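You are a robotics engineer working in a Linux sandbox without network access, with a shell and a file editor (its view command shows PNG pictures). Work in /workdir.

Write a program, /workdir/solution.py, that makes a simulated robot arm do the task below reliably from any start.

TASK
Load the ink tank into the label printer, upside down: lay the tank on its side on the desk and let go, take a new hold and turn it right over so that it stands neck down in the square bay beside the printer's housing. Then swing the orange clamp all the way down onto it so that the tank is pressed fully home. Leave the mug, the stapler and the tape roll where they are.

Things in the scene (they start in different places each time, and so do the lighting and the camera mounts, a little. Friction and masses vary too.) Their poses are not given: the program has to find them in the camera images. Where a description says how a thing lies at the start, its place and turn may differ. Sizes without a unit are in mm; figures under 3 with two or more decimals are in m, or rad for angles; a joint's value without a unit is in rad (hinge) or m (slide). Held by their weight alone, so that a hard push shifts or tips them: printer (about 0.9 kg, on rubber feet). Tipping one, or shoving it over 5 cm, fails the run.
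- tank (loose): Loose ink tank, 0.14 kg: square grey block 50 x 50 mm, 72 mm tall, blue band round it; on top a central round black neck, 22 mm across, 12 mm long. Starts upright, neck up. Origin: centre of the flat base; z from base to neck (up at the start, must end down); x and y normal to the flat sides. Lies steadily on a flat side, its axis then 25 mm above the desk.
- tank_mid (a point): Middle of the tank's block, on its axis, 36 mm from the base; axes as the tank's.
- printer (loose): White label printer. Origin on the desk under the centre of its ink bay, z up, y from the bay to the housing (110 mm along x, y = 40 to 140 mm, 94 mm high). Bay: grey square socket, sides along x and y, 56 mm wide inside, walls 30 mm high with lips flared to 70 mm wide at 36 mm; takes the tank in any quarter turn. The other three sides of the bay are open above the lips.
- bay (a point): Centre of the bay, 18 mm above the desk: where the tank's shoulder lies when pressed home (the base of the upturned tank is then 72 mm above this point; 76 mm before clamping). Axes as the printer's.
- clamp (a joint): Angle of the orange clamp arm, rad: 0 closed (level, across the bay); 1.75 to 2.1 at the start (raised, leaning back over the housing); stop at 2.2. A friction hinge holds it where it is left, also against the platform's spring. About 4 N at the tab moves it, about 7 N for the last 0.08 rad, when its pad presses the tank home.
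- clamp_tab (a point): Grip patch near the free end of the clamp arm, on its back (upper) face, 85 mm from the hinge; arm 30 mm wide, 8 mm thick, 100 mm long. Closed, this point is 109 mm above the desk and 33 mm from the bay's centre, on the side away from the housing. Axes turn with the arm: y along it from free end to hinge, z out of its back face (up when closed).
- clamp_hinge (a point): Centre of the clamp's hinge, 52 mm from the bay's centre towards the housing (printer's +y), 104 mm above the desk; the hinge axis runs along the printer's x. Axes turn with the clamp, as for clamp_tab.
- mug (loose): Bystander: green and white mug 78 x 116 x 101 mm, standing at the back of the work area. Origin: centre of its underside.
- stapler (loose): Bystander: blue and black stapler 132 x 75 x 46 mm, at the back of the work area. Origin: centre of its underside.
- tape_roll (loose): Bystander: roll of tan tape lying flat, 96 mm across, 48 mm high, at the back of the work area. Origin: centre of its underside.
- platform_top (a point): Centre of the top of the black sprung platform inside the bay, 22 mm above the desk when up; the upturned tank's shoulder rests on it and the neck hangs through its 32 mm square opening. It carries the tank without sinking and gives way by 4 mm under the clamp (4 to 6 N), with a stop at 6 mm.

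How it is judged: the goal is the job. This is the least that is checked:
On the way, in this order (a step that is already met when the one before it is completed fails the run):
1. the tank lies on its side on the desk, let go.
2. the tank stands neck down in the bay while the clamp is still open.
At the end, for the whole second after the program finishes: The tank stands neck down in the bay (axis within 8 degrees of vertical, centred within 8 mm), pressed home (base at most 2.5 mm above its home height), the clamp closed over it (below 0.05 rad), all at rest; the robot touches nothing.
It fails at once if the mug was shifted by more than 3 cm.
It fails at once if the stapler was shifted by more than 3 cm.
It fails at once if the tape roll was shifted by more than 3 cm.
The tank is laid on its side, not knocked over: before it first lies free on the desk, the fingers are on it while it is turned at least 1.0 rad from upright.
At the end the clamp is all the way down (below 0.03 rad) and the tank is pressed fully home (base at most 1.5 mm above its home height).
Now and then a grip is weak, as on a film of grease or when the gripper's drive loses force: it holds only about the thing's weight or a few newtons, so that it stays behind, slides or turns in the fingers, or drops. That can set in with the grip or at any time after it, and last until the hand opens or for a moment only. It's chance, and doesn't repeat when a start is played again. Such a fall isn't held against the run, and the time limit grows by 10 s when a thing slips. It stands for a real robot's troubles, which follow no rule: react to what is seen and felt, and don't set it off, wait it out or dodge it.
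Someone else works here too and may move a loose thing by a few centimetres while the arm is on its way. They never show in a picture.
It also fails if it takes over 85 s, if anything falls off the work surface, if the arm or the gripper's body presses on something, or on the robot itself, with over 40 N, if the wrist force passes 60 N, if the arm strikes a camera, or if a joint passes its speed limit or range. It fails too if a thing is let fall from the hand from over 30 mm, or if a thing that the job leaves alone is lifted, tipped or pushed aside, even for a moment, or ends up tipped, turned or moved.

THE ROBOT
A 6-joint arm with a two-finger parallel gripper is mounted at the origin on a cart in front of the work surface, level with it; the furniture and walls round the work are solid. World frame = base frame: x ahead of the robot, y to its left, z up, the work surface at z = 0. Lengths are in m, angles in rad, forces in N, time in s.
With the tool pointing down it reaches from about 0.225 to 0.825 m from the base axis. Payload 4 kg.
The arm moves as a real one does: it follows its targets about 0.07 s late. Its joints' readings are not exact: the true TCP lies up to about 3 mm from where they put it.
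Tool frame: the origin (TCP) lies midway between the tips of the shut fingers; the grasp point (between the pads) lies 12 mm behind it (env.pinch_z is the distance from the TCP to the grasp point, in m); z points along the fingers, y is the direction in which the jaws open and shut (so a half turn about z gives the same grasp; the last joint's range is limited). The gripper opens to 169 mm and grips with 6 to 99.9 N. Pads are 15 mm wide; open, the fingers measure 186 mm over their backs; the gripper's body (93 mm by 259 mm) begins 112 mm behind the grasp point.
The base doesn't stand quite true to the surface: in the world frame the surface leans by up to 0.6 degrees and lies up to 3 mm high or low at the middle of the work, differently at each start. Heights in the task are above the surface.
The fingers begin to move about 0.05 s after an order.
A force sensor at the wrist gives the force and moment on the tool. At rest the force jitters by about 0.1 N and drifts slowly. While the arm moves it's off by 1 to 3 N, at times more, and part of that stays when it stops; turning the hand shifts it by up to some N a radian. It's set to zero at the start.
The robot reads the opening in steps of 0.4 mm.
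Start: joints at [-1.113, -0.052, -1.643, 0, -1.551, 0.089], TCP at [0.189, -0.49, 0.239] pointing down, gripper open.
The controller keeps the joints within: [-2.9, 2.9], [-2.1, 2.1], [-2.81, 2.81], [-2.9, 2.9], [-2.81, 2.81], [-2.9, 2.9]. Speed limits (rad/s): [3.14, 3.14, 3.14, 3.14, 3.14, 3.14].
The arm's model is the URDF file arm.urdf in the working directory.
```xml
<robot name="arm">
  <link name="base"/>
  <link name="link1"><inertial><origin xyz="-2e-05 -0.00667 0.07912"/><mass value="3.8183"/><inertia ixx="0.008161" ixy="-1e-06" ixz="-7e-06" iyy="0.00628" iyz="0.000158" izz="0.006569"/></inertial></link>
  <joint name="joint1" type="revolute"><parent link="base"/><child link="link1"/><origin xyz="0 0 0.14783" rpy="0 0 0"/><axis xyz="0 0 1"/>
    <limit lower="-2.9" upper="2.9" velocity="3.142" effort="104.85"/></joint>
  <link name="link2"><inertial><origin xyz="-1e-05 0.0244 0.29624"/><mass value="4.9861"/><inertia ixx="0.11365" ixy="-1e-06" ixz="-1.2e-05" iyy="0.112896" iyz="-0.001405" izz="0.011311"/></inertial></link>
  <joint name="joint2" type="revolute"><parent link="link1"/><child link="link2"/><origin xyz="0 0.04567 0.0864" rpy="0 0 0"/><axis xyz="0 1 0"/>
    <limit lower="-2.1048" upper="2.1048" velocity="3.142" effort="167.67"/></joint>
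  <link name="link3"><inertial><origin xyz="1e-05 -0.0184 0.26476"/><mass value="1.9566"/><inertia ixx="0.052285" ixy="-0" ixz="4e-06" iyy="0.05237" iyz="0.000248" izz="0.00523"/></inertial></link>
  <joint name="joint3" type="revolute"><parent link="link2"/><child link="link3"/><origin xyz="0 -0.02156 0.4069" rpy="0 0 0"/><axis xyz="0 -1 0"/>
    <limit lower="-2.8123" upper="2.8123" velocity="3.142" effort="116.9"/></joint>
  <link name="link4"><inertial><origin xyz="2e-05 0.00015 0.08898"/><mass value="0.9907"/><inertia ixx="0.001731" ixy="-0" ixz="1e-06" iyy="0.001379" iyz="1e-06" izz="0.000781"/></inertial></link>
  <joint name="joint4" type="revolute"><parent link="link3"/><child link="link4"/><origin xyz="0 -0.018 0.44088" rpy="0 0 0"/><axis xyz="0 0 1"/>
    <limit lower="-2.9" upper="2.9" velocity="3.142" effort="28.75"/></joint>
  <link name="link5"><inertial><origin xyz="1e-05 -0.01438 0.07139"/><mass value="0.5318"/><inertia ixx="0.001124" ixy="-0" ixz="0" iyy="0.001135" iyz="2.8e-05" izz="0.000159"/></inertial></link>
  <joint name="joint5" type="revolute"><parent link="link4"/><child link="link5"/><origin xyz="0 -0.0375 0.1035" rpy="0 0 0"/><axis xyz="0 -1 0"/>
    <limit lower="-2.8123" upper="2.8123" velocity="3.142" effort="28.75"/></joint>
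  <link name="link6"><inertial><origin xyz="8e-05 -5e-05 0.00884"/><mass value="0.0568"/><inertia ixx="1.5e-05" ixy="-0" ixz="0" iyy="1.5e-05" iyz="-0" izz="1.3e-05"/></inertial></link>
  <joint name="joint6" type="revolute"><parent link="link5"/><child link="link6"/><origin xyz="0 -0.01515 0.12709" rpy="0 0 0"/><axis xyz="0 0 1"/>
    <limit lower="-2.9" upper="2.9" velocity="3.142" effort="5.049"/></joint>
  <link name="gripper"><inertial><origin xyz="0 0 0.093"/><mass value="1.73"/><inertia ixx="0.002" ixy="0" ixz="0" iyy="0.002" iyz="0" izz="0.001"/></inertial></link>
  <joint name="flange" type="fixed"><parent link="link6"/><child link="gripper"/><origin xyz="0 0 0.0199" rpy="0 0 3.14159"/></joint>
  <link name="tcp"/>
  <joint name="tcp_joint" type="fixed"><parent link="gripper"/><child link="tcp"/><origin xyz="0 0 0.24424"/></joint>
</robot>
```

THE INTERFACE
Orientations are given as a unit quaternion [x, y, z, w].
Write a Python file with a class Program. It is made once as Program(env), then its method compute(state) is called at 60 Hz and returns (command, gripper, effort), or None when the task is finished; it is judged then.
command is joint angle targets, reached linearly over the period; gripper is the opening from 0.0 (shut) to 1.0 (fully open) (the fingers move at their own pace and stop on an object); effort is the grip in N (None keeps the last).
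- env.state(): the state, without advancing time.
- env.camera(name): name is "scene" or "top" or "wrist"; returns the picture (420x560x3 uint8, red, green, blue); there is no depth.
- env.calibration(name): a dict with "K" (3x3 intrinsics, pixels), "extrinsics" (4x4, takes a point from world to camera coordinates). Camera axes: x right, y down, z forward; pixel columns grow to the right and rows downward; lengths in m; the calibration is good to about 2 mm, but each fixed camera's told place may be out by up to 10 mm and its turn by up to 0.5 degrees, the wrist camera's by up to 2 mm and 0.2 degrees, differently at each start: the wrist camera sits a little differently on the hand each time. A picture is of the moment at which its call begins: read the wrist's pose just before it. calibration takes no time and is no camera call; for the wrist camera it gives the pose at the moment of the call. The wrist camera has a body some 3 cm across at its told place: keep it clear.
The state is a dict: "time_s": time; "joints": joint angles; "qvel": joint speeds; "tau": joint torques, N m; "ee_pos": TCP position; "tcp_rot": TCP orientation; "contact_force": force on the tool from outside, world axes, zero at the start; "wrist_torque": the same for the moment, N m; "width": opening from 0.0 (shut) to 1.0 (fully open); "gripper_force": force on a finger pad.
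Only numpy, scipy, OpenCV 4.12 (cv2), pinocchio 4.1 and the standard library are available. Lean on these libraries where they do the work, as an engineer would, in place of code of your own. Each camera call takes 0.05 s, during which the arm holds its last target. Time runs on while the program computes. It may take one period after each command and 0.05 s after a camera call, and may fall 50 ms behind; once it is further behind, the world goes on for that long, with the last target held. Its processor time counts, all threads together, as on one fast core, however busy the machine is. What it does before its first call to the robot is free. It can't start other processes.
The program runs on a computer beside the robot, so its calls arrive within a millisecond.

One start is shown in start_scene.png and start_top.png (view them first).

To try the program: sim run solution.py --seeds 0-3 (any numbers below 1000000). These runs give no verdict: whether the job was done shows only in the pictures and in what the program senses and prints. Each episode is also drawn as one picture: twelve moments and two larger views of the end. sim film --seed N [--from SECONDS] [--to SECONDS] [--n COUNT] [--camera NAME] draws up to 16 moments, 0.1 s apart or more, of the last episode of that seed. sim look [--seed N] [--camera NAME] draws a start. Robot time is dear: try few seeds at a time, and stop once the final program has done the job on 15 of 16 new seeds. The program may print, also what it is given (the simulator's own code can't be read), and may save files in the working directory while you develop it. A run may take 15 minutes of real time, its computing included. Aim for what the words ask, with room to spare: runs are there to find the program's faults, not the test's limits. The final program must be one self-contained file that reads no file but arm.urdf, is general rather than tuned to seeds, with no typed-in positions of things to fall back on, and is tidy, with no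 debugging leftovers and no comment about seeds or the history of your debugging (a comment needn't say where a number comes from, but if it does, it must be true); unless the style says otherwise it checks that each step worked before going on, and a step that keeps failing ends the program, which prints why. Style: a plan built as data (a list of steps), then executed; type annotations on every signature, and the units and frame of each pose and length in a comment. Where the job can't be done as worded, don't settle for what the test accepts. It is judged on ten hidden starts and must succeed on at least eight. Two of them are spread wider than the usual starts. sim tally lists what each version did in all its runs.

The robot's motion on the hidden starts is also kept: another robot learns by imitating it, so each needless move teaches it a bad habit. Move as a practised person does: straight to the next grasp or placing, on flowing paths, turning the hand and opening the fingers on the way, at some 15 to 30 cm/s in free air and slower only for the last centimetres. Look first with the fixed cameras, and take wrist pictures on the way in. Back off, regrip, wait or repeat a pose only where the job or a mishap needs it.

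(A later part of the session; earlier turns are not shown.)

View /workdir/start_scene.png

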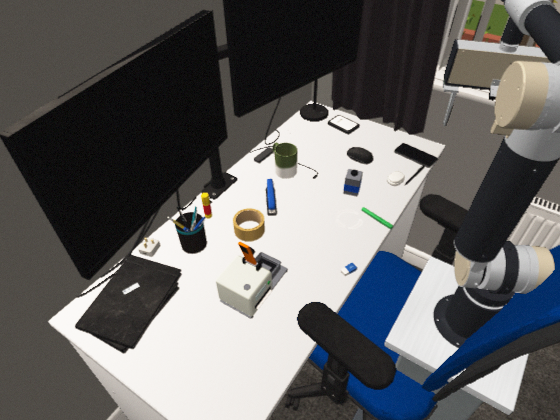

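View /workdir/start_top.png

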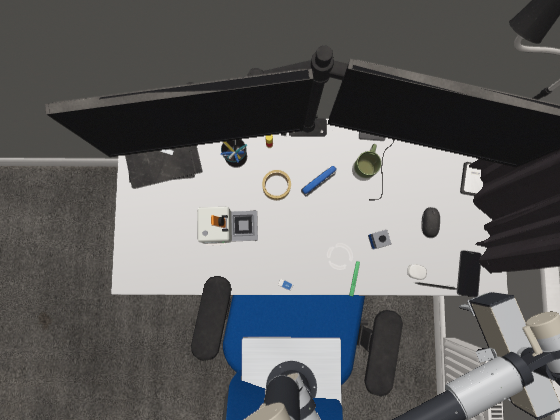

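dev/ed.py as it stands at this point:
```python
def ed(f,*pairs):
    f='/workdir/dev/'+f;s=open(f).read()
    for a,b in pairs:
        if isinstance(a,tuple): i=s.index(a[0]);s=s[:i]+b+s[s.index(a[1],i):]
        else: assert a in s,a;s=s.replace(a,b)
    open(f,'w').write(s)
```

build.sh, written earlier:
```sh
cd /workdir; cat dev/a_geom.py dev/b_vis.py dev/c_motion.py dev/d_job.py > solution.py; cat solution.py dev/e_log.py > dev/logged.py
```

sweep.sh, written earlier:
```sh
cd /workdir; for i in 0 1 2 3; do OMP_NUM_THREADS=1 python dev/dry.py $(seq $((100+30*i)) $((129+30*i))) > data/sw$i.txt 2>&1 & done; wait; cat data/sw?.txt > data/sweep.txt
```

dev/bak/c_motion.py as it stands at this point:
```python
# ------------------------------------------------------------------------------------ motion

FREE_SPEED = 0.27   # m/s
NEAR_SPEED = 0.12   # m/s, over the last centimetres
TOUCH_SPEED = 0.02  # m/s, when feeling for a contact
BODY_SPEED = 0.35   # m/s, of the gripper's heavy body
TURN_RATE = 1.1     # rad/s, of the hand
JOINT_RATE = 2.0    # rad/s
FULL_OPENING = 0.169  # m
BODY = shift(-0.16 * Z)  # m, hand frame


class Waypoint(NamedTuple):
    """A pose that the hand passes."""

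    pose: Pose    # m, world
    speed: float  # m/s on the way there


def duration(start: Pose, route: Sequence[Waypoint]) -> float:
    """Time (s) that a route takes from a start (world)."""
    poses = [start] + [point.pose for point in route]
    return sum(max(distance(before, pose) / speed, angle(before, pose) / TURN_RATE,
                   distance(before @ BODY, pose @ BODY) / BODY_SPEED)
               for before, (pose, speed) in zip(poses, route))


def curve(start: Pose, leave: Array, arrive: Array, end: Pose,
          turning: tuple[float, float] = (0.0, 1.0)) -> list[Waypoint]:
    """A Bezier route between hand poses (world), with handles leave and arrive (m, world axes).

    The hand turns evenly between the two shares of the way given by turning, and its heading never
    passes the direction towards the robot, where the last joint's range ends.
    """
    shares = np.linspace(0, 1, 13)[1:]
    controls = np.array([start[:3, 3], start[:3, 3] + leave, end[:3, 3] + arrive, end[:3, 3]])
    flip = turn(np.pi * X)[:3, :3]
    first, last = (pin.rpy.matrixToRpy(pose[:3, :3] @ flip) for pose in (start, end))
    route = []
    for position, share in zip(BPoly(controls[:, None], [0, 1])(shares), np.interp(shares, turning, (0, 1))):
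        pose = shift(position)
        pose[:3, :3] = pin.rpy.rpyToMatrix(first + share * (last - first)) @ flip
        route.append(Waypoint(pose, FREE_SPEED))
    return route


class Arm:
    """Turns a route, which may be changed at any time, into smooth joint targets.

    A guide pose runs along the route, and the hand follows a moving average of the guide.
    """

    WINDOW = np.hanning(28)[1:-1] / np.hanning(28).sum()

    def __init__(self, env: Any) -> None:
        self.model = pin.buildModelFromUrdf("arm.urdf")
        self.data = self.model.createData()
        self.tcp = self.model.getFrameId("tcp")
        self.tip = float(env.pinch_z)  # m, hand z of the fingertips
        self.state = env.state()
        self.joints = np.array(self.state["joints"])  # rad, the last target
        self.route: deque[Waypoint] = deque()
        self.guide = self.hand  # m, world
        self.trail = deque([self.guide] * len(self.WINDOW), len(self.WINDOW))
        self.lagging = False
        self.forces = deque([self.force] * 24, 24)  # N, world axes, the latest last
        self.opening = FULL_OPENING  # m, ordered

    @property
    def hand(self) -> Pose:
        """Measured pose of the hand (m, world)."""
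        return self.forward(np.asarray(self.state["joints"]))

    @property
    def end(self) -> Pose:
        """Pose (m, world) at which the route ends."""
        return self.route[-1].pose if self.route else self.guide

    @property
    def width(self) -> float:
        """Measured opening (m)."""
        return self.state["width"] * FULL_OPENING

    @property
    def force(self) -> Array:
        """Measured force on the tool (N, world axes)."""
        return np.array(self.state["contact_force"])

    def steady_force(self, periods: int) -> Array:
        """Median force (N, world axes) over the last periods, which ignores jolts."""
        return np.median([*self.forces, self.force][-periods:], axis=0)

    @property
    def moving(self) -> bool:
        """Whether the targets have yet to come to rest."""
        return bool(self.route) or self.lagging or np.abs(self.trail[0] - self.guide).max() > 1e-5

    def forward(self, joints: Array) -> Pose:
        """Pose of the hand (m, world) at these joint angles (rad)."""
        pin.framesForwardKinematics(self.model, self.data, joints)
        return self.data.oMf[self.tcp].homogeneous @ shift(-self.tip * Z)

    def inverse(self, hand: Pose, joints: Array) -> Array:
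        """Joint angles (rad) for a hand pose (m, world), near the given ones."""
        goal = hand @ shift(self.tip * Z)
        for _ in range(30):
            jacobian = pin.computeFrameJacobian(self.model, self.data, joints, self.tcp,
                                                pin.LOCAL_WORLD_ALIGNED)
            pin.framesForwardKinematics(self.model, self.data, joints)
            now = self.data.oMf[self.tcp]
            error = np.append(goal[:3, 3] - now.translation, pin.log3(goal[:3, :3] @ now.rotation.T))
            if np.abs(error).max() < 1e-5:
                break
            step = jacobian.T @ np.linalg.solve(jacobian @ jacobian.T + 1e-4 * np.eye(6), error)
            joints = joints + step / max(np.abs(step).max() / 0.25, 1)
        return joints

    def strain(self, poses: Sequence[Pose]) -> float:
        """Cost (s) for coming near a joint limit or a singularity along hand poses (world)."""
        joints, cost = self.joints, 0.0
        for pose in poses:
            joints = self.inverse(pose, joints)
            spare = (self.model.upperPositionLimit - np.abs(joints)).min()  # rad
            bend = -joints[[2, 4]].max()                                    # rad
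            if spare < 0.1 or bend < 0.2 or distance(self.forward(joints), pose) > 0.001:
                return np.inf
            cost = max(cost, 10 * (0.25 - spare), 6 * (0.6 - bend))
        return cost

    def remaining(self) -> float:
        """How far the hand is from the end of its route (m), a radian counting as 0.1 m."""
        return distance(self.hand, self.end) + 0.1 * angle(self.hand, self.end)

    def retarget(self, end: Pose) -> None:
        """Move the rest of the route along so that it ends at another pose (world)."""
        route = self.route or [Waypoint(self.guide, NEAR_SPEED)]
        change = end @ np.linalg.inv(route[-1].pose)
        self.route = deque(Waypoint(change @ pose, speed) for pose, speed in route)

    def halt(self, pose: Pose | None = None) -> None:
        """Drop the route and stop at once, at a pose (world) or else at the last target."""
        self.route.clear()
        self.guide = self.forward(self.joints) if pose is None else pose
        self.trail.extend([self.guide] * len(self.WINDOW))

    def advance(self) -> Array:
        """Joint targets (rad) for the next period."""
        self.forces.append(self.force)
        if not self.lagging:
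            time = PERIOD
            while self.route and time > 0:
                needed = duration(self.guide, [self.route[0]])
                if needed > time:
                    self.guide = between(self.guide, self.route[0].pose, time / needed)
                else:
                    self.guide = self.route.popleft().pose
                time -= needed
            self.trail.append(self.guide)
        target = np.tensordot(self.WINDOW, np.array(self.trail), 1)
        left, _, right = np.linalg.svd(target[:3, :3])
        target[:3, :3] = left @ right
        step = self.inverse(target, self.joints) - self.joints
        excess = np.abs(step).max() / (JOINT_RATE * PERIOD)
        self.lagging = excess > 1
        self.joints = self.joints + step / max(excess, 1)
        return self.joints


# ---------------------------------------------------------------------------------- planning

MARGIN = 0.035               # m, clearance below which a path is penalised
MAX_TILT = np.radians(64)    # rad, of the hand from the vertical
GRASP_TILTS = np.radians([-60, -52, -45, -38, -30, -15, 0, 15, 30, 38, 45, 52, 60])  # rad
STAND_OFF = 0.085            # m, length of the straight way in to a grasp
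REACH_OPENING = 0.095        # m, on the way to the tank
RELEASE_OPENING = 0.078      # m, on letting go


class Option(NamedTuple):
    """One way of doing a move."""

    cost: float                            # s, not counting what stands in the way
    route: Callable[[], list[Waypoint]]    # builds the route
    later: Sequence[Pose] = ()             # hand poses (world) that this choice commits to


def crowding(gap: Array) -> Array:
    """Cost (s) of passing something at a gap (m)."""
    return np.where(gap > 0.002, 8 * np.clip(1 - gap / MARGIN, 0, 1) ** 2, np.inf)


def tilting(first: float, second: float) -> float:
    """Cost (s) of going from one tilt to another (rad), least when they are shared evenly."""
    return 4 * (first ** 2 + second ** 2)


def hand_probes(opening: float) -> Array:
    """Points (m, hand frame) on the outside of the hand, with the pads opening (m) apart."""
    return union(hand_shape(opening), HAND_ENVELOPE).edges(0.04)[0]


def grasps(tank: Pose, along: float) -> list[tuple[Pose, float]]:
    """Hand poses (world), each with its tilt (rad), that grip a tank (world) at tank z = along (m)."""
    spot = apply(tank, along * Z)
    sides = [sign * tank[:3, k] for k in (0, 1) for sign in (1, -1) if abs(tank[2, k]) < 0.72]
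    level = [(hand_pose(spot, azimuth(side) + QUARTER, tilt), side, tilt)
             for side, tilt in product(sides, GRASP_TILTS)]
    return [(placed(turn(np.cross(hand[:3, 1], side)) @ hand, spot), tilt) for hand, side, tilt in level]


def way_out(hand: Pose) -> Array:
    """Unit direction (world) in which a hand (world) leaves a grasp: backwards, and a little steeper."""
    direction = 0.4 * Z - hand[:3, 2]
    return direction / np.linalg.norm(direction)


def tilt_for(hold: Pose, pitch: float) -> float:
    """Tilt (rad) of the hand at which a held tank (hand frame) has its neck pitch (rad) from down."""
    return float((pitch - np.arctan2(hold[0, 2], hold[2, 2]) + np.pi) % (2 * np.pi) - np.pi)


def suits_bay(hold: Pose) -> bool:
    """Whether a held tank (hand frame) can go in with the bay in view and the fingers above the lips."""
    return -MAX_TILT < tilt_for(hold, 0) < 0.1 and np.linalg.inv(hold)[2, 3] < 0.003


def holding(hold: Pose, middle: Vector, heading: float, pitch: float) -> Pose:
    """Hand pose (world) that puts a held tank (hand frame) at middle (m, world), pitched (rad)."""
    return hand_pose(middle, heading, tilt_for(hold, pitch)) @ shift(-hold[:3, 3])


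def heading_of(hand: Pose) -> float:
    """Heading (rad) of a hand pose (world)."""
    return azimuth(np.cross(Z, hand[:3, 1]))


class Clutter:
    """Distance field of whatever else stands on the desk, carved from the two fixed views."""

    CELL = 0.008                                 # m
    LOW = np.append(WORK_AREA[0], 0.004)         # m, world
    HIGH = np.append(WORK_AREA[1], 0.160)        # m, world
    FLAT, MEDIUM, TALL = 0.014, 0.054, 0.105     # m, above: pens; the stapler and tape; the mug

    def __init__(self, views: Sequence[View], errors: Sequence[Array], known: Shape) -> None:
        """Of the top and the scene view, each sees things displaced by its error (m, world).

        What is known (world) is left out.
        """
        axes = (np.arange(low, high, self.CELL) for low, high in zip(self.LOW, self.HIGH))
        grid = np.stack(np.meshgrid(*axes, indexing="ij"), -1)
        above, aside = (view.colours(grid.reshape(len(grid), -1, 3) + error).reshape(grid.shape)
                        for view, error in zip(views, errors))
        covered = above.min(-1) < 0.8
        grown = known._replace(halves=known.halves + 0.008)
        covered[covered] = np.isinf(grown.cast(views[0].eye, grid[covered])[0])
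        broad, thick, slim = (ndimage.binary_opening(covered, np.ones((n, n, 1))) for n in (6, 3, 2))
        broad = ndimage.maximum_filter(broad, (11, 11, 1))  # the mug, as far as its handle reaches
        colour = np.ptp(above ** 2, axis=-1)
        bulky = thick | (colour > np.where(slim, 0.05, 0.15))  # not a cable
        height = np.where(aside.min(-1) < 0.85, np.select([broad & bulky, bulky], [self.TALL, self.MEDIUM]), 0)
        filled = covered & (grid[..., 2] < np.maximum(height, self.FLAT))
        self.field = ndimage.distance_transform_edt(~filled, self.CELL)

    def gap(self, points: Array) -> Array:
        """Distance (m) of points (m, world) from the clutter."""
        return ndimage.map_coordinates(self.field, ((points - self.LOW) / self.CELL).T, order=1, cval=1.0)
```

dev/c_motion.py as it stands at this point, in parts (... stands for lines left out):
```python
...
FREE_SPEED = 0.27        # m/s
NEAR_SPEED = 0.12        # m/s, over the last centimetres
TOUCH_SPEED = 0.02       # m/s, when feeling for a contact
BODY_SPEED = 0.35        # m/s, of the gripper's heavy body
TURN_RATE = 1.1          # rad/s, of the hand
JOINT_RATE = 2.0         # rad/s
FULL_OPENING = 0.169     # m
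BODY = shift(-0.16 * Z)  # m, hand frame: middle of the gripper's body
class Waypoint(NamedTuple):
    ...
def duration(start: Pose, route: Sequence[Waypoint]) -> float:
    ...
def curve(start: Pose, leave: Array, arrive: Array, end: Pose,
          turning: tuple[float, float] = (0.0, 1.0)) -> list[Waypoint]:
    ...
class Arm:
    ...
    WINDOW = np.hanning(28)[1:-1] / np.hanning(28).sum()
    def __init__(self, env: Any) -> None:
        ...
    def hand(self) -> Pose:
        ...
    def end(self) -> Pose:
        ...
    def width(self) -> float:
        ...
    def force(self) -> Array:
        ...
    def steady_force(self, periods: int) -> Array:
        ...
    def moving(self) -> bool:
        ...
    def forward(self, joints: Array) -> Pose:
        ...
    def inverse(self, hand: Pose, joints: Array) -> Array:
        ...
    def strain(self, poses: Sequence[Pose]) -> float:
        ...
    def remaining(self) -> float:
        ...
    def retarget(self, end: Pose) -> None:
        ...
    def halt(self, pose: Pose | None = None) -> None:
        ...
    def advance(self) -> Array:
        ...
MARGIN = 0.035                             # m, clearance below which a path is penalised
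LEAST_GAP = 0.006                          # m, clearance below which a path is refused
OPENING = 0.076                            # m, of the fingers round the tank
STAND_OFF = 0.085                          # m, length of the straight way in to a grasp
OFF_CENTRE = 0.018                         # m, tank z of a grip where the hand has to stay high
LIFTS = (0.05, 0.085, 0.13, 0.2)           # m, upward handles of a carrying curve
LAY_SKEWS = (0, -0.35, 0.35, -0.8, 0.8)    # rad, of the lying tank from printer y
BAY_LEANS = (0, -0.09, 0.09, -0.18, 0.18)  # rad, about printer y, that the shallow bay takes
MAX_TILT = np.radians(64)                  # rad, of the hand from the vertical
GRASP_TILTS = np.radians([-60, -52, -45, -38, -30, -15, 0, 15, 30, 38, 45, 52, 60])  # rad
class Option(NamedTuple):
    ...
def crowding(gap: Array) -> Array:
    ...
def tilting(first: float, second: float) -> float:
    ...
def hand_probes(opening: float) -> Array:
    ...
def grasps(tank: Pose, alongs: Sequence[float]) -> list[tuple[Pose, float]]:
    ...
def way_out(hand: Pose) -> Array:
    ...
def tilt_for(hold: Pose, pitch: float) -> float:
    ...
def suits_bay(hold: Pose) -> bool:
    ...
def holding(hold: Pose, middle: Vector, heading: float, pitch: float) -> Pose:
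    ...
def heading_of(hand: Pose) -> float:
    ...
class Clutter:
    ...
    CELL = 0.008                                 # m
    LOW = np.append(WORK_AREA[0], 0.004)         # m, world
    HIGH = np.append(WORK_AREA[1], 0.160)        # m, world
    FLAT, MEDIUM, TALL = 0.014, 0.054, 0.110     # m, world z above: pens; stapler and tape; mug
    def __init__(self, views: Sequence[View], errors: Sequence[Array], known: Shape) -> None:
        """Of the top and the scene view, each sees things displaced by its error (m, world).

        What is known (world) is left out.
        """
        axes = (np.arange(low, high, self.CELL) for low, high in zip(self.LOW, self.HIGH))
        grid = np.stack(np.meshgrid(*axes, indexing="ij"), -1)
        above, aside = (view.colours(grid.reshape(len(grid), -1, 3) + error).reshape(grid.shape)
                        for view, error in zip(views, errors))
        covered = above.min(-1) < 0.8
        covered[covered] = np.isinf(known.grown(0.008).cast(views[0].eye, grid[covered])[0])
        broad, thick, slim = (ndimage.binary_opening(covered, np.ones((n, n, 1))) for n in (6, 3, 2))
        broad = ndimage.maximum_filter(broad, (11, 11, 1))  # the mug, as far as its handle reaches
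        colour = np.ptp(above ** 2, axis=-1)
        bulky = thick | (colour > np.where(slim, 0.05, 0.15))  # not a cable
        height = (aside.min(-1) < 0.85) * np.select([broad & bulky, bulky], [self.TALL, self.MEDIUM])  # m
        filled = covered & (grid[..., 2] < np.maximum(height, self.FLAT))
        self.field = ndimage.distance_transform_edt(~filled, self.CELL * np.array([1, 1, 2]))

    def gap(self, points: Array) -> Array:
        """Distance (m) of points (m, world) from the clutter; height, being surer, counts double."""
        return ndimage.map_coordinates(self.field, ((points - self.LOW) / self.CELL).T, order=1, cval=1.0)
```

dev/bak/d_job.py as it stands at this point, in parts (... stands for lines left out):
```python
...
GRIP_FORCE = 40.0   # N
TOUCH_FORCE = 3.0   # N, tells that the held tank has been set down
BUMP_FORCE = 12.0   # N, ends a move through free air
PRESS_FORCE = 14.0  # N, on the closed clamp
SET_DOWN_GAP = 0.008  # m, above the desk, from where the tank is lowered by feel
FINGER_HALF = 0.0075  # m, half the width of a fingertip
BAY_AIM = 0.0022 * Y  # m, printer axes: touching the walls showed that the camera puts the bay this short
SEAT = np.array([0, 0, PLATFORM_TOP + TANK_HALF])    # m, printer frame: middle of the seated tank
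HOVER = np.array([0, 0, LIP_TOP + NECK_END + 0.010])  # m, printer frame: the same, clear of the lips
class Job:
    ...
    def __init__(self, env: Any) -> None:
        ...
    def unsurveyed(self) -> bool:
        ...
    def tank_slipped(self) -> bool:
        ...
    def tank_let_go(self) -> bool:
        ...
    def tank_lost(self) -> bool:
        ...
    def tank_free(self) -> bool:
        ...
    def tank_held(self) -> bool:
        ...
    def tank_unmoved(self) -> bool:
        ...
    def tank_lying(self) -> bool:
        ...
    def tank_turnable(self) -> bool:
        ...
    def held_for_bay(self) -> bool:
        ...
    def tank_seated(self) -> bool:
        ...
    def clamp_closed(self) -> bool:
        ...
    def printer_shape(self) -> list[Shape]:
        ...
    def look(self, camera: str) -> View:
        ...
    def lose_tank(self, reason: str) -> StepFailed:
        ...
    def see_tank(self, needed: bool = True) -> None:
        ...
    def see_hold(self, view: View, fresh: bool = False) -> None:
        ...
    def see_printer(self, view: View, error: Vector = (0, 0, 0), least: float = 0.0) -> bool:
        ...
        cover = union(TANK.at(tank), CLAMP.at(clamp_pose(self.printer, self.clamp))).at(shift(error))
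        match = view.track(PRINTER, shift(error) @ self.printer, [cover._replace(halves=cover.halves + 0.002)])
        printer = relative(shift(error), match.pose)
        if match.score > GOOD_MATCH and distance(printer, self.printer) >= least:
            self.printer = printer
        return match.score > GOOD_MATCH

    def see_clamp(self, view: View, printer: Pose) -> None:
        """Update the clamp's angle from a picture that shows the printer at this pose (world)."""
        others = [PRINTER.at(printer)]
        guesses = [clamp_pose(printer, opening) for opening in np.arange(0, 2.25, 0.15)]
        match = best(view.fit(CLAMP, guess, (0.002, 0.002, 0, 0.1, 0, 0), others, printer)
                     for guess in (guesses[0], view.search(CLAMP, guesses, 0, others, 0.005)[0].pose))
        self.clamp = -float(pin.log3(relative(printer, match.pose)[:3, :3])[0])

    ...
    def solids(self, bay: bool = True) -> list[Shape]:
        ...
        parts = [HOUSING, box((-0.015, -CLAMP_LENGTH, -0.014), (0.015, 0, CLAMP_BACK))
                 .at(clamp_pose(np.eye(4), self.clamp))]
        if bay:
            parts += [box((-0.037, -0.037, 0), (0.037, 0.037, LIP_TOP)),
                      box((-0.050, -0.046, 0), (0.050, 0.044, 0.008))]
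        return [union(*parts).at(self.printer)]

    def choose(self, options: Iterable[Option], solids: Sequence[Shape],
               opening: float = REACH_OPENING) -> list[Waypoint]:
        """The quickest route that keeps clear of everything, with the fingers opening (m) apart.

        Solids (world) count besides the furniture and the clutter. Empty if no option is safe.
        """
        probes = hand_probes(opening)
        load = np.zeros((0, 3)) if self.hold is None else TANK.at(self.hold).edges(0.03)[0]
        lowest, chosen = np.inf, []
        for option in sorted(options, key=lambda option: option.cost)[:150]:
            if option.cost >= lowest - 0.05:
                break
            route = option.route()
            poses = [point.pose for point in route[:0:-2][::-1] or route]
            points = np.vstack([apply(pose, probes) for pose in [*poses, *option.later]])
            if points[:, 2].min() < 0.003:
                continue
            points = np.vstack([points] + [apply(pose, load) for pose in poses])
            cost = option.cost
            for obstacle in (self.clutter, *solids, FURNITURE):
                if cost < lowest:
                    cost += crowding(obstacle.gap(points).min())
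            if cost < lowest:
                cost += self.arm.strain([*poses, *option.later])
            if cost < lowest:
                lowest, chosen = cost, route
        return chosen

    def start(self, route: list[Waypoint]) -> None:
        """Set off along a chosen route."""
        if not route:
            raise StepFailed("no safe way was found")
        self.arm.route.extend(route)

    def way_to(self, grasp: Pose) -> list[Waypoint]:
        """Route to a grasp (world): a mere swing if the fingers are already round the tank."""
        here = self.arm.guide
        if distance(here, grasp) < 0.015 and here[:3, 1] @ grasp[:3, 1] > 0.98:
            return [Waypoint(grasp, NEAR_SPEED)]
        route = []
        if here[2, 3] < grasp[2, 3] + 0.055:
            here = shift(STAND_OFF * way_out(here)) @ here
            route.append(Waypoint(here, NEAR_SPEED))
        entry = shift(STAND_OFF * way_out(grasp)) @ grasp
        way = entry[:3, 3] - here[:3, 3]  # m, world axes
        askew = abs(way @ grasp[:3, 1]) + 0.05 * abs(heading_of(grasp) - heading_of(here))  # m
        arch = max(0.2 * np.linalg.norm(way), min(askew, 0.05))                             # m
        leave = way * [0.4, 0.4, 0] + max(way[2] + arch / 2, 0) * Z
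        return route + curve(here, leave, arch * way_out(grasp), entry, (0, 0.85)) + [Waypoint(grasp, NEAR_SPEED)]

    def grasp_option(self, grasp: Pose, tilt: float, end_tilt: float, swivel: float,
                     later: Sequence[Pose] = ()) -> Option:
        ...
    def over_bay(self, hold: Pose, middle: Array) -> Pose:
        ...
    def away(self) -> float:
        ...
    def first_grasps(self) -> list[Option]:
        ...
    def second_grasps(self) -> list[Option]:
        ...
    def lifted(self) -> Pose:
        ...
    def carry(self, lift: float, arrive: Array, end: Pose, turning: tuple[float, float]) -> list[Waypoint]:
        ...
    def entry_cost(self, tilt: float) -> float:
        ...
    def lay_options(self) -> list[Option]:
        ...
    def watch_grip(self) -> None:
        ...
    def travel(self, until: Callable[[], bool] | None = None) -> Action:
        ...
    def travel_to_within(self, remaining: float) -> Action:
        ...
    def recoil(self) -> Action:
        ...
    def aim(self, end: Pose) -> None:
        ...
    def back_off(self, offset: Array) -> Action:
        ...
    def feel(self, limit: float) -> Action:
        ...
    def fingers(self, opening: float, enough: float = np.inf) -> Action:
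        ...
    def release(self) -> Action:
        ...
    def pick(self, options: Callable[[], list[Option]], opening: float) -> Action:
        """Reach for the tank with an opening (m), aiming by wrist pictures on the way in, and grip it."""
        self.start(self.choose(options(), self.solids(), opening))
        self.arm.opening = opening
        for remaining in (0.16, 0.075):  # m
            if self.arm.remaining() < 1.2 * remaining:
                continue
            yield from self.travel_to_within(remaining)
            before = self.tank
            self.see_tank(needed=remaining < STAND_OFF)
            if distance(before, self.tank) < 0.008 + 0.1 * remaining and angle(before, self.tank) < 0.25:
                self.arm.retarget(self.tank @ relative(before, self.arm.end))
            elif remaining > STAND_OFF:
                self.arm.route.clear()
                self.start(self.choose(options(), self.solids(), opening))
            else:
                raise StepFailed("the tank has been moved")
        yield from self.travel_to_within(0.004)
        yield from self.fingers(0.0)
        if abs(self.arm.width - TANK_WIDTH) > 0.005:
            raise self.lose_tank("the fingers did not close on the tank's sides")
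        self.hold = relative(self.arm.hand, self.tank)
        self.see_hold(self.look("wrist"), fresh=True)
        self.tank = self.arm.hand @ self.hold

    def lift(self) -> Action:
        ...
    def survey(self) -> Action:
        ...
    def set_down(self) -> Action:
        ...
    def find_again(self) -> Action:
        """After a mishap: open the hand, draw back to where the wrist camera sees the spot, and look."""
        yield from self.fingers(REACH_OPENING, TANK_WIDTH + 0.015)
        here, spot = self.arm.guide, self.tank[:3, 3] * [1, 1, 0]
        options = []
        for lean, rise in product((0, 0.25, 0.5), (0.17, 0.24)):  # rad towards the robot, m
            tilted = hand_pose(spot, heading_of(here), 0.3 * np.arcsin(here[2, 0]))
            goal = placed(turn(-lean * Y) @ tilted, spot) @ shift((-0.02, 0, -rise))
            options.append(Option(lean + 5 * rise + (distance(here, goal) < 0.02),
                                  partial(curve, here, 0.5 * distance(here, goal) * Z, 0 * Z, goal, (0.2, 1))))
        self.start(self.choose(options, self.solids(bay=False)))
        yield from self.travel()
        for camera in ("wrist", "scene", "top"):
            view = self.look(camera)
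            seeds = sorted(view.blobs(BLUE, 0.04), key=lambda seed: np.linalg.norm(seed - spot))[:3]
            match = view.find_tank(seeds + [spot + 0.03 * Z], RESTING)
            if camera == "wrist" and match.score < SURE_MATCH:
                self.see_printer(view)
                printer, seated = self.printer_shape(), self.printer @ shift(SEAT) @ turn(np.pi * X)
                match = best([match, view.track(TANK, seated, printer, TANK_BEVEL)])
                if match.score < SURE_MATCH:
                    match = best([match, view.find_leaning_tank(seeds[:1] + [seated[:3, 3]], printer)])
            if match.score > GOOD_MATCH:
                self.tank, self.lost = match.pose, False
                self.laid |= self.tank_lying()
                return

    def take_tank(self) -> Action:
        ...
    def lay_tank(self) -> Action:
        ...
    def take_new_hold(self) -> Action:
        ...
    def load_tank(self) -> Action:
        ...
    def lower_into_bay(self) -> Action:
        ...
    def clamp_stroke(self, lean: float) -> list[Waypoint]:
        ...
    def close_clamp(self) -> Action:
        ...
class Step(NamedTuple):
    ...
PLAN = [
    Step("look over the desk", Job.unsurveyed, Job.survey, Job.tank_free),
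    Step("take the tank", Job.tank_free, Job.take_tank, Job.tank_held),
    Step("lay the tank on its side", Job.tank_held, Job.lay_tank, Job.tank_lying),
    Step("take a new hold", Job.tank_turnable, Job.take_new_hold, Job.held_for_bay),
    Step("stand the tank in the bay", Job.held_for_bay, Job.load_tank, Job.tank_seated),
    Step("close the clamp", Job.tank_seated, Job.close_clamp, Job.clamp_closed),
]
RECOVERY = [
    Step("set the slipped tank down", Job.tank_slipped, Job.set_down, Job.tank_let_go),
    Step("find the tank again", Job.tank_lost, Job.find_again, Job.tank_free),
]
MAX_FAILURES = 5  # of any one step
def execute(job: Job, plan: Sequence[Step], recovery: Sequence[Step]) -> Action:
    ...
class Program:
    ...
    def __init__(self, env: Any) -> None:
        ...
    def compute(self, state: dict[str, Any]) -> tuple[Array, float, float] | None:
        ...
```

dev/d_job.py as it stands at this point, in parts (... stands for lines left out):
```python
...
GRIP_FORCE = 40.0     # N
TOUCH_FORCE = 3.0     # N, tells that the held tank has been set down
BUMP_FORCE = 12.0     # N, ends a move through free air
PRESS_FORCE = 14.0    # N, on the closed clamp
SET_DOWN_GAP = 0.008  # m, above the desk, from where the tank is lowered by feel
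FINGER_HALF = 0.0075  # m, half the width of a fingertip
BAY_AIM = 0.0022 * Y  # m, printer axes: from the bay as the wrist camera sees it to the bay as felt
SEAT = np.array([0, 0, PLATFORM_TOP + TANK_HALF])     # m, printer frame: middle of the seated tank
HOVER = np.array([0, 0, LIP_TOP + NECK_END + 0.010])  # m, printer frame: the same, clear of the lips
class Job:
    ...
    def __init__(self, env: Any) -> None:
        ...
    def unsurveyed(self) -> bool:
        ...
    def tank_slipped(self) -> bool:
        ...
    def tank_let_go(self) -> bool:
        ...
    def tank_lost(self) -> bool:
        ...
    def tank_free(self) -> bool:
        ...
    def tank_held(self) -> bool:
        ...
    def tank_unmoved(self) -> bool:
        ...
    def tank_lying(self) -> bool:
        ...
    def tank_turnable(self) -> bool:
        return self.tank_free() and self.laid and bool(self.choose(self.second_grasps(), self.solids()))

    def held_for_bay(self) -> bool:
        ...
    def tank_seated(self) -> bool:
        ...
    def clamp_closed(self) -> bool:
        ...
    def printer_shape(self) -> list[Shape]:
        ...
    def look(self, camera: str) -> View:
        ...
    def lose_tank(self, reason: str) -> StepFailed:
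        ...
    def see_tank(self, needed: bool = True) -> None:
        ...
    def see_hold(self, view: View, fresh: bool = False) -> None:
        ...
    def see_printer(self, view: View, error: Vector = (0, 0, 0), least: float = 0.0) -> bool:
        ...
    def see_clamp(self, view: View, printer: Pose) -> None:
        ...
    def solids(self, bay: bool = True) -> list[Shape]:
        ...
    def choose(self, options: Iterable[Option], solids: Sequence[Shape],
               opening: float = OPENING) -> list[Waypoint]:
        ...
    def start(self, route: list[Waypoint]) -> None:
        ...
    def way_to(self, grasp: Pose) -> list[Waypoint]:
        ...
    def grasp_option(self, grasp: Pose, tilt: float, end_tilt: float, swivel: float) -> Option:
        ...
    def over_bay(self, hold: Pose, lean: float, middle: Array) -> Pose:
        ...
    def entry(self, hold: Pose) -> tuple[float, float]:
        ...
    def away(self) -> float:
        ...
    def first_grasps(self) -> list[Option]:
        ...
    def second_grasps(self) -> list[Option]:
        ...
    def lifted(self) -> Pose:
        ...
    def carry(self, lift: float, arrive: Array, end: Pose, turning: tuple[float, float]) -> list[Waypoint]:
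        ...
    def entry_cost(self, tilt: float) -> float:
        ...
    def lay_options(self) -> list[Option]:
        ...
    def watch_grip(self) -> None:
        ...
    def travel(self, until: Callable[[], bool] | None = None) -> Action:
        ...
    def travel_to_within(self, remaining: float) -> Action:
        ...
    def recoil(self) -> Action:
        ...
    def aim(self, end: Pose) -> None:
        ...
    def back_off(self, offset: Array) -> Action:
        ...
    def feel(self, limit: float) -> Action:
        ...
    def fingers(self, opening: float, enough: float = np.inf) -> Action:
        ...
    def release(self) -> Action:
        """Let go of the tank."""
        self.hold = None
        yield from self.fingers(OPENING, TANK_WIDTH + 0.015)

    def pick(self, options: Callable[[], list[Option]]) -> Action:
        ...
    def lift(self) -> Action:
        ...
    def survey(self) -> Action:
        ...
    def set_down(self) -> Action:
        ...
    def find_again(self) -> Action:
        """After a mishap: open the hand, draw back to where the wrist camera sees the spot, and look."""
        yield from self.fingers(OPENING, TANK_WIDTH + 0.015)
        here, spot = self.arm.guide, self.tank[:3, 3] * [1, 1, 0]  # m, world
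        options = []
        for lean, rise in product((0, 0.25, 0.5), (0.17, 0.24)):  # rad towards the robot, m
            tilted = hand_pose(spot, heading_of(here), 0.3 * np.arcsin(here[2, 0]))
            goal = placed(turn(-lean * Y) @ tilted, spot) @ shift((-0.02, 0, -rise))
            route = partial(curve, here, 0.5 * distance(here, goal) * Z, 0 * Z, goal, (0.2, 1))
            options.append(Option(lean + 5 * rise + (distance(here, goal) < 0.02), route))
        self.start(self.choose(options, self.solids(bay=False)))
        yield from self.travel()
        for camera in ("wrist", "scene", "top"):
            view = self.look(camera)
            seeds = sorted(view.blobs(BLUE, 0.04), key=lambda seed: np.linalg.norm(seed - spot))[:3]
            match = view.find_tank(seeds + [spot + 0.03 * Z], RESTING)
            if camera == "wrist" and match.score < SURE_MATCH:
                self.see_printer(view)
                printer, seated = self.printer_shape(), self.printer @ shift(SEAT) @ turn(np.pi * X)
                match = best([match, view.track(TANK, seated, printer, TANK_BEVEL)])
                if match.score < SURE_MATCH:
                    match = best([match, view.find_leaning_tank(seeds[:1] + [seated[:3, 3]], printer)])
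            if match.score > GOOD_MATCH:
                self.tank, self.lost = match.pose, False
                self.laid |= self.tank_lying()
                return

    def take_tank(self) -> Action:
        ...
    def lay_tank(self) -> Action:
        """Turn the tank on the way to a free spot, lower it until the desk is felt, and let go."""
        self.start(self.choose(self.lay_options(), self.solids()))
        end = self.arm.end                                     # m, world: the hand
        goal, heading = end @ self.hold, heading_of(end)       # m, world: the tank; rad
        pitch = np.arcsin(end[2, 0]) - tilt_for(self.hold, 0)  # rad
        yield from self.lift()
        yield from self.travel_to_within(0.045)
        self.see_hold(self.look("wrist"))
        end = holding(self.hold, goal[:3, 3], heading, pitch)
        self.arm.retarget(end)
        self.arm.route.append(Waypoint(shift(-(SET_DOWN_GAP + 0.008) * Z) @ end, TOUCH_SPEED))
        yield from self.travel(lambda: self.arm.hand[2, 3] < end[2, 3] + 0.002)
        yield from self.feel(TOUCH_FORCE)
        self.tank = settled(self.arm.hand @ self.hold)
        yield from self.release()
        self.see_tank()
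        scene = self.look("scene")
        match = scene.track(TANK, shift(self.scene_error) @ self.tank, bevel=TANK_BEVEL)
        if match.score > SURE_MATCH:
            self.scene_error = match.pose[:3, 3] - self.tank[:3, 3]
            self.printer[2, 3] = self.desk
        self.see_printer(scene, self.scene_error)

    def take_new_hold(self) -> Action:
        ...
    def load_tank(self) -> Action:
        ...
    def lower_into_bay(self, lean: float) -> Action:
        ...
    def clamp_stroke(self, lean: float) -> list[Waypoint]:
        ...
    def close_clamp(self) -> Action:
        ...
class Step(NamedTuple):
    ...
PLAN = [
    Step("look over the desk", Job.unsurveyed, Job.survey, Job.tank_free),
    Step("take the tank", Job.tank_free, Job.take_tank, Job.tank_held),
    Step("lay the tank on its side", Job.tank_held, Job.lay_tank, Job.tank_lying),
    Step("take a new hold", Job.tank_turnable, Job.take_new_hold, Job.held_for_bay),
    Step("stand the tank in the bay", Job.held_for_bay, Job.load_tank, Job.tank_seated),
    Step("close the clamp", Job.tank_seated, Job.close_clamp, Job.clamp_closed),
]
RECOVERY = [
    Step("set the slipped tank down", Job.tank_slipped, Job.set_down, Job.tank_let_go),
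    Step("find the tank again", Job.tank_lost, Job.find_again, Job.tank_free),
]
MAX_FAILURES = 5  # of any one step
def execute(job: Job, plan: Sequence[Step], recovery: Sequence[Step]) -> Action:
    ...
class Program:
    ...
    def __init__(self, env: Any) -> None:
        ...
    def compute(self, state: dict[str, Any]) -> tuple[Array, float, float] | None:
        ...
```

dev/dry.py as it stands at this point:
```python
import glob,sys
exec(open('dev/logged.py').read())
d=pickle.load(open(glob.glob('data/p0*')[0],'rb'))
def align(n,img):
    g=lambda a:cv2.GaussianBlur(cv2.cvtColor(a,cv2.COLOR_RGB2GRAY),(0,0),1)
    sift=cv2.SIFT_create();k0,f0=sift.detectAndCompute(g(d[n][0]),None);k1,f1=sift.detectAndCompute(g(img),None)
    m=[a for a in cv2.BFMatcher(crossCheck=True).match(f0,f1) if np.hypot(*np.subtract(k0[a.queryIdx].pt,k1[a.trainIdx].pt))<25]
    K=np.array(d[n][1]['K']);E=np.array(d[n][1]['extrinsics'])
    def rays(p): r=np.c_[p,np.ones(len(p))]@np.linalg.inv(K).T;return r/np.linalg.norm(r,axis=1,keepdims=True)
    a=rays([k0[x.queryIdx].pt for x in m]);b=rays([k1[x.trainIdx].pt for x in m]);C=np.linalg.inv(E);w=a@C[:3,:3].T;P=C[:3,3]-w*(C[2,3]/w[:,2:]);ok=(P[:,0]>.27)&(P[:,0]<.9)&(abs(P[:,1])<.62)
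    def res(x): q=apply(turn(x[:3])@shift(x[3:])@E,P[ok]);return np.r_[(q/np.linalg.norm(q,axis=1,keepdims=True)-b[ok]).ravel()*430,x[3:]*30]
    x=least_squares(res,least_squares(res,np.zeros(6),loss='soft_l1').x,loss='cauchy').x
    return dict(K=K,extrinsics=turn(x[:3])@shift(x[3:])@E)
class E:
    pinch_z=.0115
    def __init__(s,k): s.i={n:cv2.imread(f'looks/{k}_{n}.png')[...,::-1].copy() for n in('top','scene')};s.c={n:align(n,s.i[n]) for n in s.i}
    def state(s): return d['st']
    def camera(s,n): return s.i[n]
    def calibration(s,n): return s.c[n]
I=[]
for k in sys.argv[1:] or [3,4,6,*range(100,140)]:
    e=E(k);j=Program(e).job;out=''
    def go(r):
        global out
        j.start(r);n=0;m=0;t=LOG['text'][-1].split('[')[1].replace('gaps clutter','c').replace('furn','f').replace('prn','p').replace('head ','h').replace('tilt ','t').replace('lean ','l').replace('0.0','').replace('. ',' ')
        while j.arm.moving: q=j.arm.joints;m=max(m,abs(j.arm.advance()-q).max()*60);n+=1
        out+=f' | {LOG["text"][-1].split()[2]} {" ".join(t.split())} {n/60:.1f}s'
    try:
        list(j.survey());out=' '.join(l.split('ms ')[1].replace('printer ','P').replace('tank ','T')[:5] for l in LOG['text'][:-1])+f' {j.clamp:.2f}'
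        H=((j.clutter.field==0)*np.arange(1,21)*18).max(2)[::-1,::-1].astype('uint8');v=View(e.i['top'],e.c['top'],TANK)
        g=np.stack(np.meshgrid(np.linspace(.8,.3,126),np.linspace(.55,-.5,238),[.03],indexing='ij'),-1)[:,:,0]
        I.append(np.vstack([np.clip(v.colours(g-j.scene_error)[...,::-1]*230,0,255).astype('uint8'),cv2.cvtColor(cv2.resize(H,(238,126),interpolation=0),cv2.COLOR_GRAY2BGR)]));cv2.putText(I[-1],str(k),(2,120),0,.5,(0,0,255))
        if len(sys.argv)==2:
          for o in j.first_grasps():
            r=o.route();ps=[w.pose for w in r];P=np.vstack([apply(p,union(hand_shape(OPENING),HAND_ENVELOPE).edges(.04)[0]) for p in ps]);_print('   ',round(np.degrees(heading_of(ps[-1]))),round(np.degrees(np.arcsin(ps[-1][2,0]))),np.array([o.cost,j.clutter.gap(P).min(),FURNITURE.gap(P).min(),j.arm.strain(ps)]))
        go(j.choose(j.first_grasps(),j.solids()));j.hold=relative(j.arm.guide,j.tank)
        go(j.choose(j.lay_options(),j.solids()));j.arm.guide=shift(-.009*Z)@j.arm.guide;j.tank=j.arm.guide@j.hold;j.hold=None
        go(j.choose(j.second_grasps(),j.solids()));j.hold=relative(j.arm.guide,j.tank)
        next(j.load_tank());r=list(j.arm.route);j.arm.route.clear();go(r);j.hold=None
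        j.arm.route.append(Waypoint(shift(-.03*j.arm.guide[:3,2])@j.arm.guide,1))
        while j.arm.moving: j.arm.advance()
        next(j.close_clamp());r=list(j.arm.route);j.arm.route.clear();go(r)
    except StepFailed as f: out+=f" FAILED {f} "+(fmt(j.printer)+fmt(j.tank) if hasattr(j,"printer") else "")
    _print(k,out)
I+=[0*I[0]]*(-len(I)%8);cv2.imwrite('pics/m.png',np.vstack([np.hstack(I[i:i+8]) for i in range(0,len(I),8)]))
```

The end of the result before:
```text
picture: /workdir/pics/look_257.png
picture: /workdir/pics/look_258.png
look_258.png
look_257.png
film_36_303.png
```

```bash
cd /workdir; cp pics/look_257.png looks/301_top.png; cp pics/look_258.png looks/301_scene.png; python - <<'E'
s=open('dev/dry.py').read();s=s[:s.index('I=[]')]
s+='''
def tight(j,r):
    P=np.vstack([apply(w.pose,hand_probes(OPENING)) for w in r]);return min(j.clutter.gap(P).min(),FURNITURE.gap(P).min())
for k in sys.argv[1:]:
    e=E(k);j=Program(e).job;list(j.survey());T=j.tank;out=[]
    next(j.take_tank())
    while distance(j.arm.guide,j.arm.end)>.13: j.arm.advance()
    for a in np.arange(8)*np.pi/4:
        j.tank=shift(.03*np.array([np.cos(a),np.sin(a),0]))@T;j.arm.route.clear()
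        try: next(j.take_tank());out.append('%2d'%(1000*tight(j,list(j.arm.route))))
        except StepFailed: out.append('X(%d)'%(1000*j.clutter.gap(j.tank[None,:3,3])[0]-25))
    _print(k,*out)
    if len(sys.argv)==2:
        c=((T[:3,3]-Clutter.LOW)/Clutter.CELL).round().astype(int);F=j.clutter.field==0;_print(T[:3,3])
        for i in range(c[0]+18,c[0]-5,-1): _print('  '.join(''.join('T' if (i,y)==(c[0],c[1]) else '.#'[int(F[i,y,z])] for y in range(c[1]+22,c[1]-3,-1)) for z in (0,3,6,9,13)))
'''
s=s.replace('def tight','Job.travel=lambda s,u=None: iter([0])\ndef tight')
open('dev/mv.py','w').write(s)
E
export OMP_NUM_THREADS=1; python dev/mv.py 301; for i in 0 1 2 3; do python dev/mv.py $(seq $((100+30*i)) $((129+30*i))) > data/mv$i.txt 2>&1 & done; wait; cat data/mv?.txt | grep -E "X|rror"
```

```text
301 X(25) X(11) X(20) 18 25 20 31 24
[ 0.6103 -0.3517  0.036 ]
..............##.........  .........................  .........................  .........................  .........................
..............##.........  ...............#.........  .........................  .........................  .........................
..............##.#.......  ..............##.........  .............##..........  .........................  .........................
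.............###.#.......  .............##..........  ............###..........  .............#...........  .........................
...........#######.......  ............###..........  ............###..........  ............##...........  .........................
..........########.......  ...........######........  ...........####..........  ...........###...........  .........................
.........#########.......  ..........########.......  .........#######.........  ..........####...........  ...........#.............
........###########......  .........#########.......  ........#########........  ........########.........  .........##..............
........###########......  ........##########.......  .......##########........  .......#########.........  .......#######...........
.......############......  .......###########.......  .......###########.......  .......##########........  ......########...........
.......############......  ......############.......  ......############.......  ......###########........  ......#########..........
......############.......  ......############.......  ......###########........  .....############........  .....##########..........
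......############.......  ......############.......  ......###########........  .....############........  ....###########..........
.......##########........  ......###########........  ......##########.........  .....###########.........  ....###########..........
.......########..........  ......##########.........  ......##########.........  .....##########..........  ....##########...........
........######...........  .......#######...........  ......########...........  .....#########...........  ....##########...........
.........................  .........####............  .......######............  ......#######............  .....########............
.........................  .........................  .........................  .......####..............  .....######..............
................#.....T..  ......................T..  ......................T..  ......................T..  .......##.............T..
............#..##........  .........................  .........................  .........................  .........................
............##...........  .........................  .........................  .........................  .........................
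.........................  .........................  .........................  .........................  .........................
.........................  .........................  .........................  .........................  .........................
101 X(20) 14 25 38 59 52 31 11
116 15 X(17) X(14) 22 34 30 17 X(22)
117 10 25 33 56 57 45 25 X(17)
125 12 26 34 33 31 29 13 X(36)
128 X(21) X(12) 24 36 25 55 46 22
134 X(21) X(13) 16 26 44 43 33 20
147 X(18)  8 20 27 36 25 24 18
148 13 21 15 25 27  8 X(16) X(25)
150 21 34 42 32 19  9 X(30) X(47)
153 34 25  7 X(2) X(7)  7 24 31
155 X(21)  9 20 39 55 31 41 23
162 22 23 24 32 25 20 X(37) X(52)
181 25 41 37 31 15  8 X(27)  6
188 X(12) 15 23 39 57 48 28  6
```

```bash
cd /workdir/dev; python - <<'E'
from ed import ed
ed('c_motion.py',
("STAND_OFF = ","NARROW = 0.060                             # m, the same where something stands close by\nSTAND_OFF = "),
("self.CELL * np.array([1, 1, 2]))\n","""self.CELL * np.array([1, 1, 2]))
        self.corner = self.LOW                   # m, world
        self.corner_seen = self.LOW + errors[1]  # m, world as the scene view has it

    def align(self, error: Array) -> None:
        \"\"\"Take up a better figure (m, world axes) for the scene view's error.\"\"\"
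        self.corner = self.corner_seen - error
"""),
("        return ndimage.map_coordinates(self.field, ((points - self.LOW) / self.CELL).T, order=1, cval=1.0)",
 "        cells = np.maximum((points - self.corner) / self.CELL, (-1, -1, 0))\n        return ndimage.map_coordinates(self.field, cells.T, order=1, cval=1.0)"))
ed('d_job.py',
("    def see_clamp(",'''    def align_clutter(self) -> None:
        """Place the clutter relative to the tank, which the wrist camera has just found on the desk."""
        expected = shift(self.scene_error - tank_bottom(self.tank) * Z) @ self.tank  # m, world
        match = self.look("scene").track(TANK, expected, bevel=TANK_BEVEL)
        if match.score > FAIR_MATCH and distance(match.pose, expected) < 0.02:
            self.clutter.align(match.pose[:3, 3] - self.tank[:3, 3])

    def see_clamp('''),
("    def way_to(",'''    def opening_at(self, hand: Pose) -> float:
        """How far (m) the fingers may open round the tank at a hand pose (world)."""
        probes = hand_probes(NARROW)
        room = self.clutter.gap(apply(hand, probes[probes[:, 2] > -0.11])).min()  # m, beside the fingers
        return float(np.clip(NARROW + 2 * (room - 0.02), NARROW, OPENING))

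    def way_to('''),
("yield from self.fingers(OPENING, TANK_WIDTH + 0.015)","yield from self.fingers(self.opening_at(self.arm.hand), TANK_WIDTH + 0.015)"),
(("    def pick(","        yield from self.travel_to_within(0.004)"),'''    def reach(self, options: Iterable[Option]) -> None:
        """Head for the best of some grasps."""
        self.arm.route.clear()
        self.start(self.choose(options, self.solids(), NARROW))
        self.arm.opening = self.opening_at(self.arm.end)

    def pick(self, options: Callable[[], list[Option]]) -> Action:
        """Reach for the tank, aiming by wrist pictures on the way in, and grip it."""
        self.reach(options())
        for remaining in (0.16, 0.075):  # m
            if self.arm.remaining() < 1.2 * remaining:
                continue
            yield from self.travel_to_within(remaining)
            late = remaining < STAND_OFF
            grasp = relative(self.tank, self.arm.end)  # m, tank frame
            self.see_tank(needed=late)
            end = self.tank @ grasp                    # m, world
            change = distance(end, self.arm.end)       # m
            moved = change > 0.008 + 0.1 * remaining or angle(end, self.arm.end) > 0.25
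            if late:
                if moved or abs(relative(self.arm.end, end)[1, 3]) > (self.arm.opening - TANK_WIDTH) / 2.5:
                    raise StepFailed("the tank has been moved")
            elif change > 0.005 and self.clutter.gap(apply(end, hand_probes(NARROW))).min() < MARGIN:
                self.align_clutter()
                moved = True
            if moved:
                self.reach(options())
            else:
                self.arm.retarget(end)
'''))
ed('mv.py',("hand_probes(OPENING)","hand_probes(j.arm.opening)"))
ed('dry.py',("j.first_grasps(),j.solids())","j.first_grasps(),j.solids(),NARROW)"),("j.second_grasps(),j.solids())","j.second_grasps(),j.solids(),NARROW)"),("j.lay_options(),j.solids())","j.lay_options(),j.solids(),TANK_WIDTH)"))
ed('d_job.py',("self.choose(self.lay_options(), self.solids())","self.choose(self.lay_options(), self.solids(), TANK_WIDTH)"),
("bool(self.choose(self.second_grasps(), self.solids()))","bool(self.choose(self.second_grasps(), self.solids(), NARROW))"),
("self.choose(options, self.solids(bay=False)))","self.choose(options, self.solids(bay=False), self.arm.opening))"),
("solids: Sequence[Shape],\n               opening: float = OPENING)","solids: Sequence[Shape], opening: float)"))
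E
sh build.sh; cd ..; export OMP_NUM_THREADS=1; python dev/mv.py 301 | head -1; for i in 0 1 2 3; do python dev/mv.py $(seq $((100+30*i)) $((129+30*i))) > data/mv$i.txt 2>&1 & done; wait; cat data/mv?.txt | grep -E "X|rror"; sh dev/sweep.sh; grep -E "FAILED|Error|[cfp] (0[0-9]|1[0-4]|-)" data/sweep.txt | cut -c1-4,45-270
```

```text
301 10 X(11) X(20) 21 25 19 31 24
125 19 26 34 24 20 29 13 X(36)
134  8 X(13) 16 26 44 43 33 20
147 X(18) 10 23 27 36 25 24 20
148 20 21 20 25 27 12 X(16) X(25)
150 22 34 42 32 19  9 X(30)  8
153 34 25  7 X(2) X(7) 14 24 31
162 22 23 24 32 25 18 X(37)  9
181 25 41 37 31 20 X(23) X(27) 12
188 X(12) 20 21 39 57 48 28 X(1)
144  | 16ms 496 -248 36.] h-17 t30 l0 c 81 f 76 p 0.113 2.6s | 408ms 420 -320 33.] h58 t-60 l0 c 09 f 64 p 71 2.4s | 5ms 418 -323 24.] h58 t30 l0 c 59 f 29 p 0.273 1.9s | 5ms 485 16 98.] h-102 t-60 l0 c 59 f 29 p 24 3.5s | 11ms 50
153  | 59ms 636 -288 54.] h6 t30 l0 c 10 f 63 p 0.336 3.0s | 277ms 439 -124 33.] h-126 t-60 l0 c 10 f 48 p 0.232 3.3s | 4ms 452 -107 24.] h-126 t38 l0 c 61 f 74 p 0.114 2.0s | 4ms 496 192 98.] h-81 t-52 l0 c 61 f 74 p 23 2.2s | 10
196  | 14ms 438 -268 36.] h-111 t30 l-0 c 41 f 80 p 0.358 2.6s | 56ms 450 -140 33.] h-124 t-60 l0 c 41 f 0.107 p 0.324 1.9s | 3ms 460 -125 24.] h-124 t60 l0 c 19 f 22 p 87 2.3s | 6ms 589 243 116.] h-78 t-29 l-10 c 19 f 11 p 26 2.4
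```

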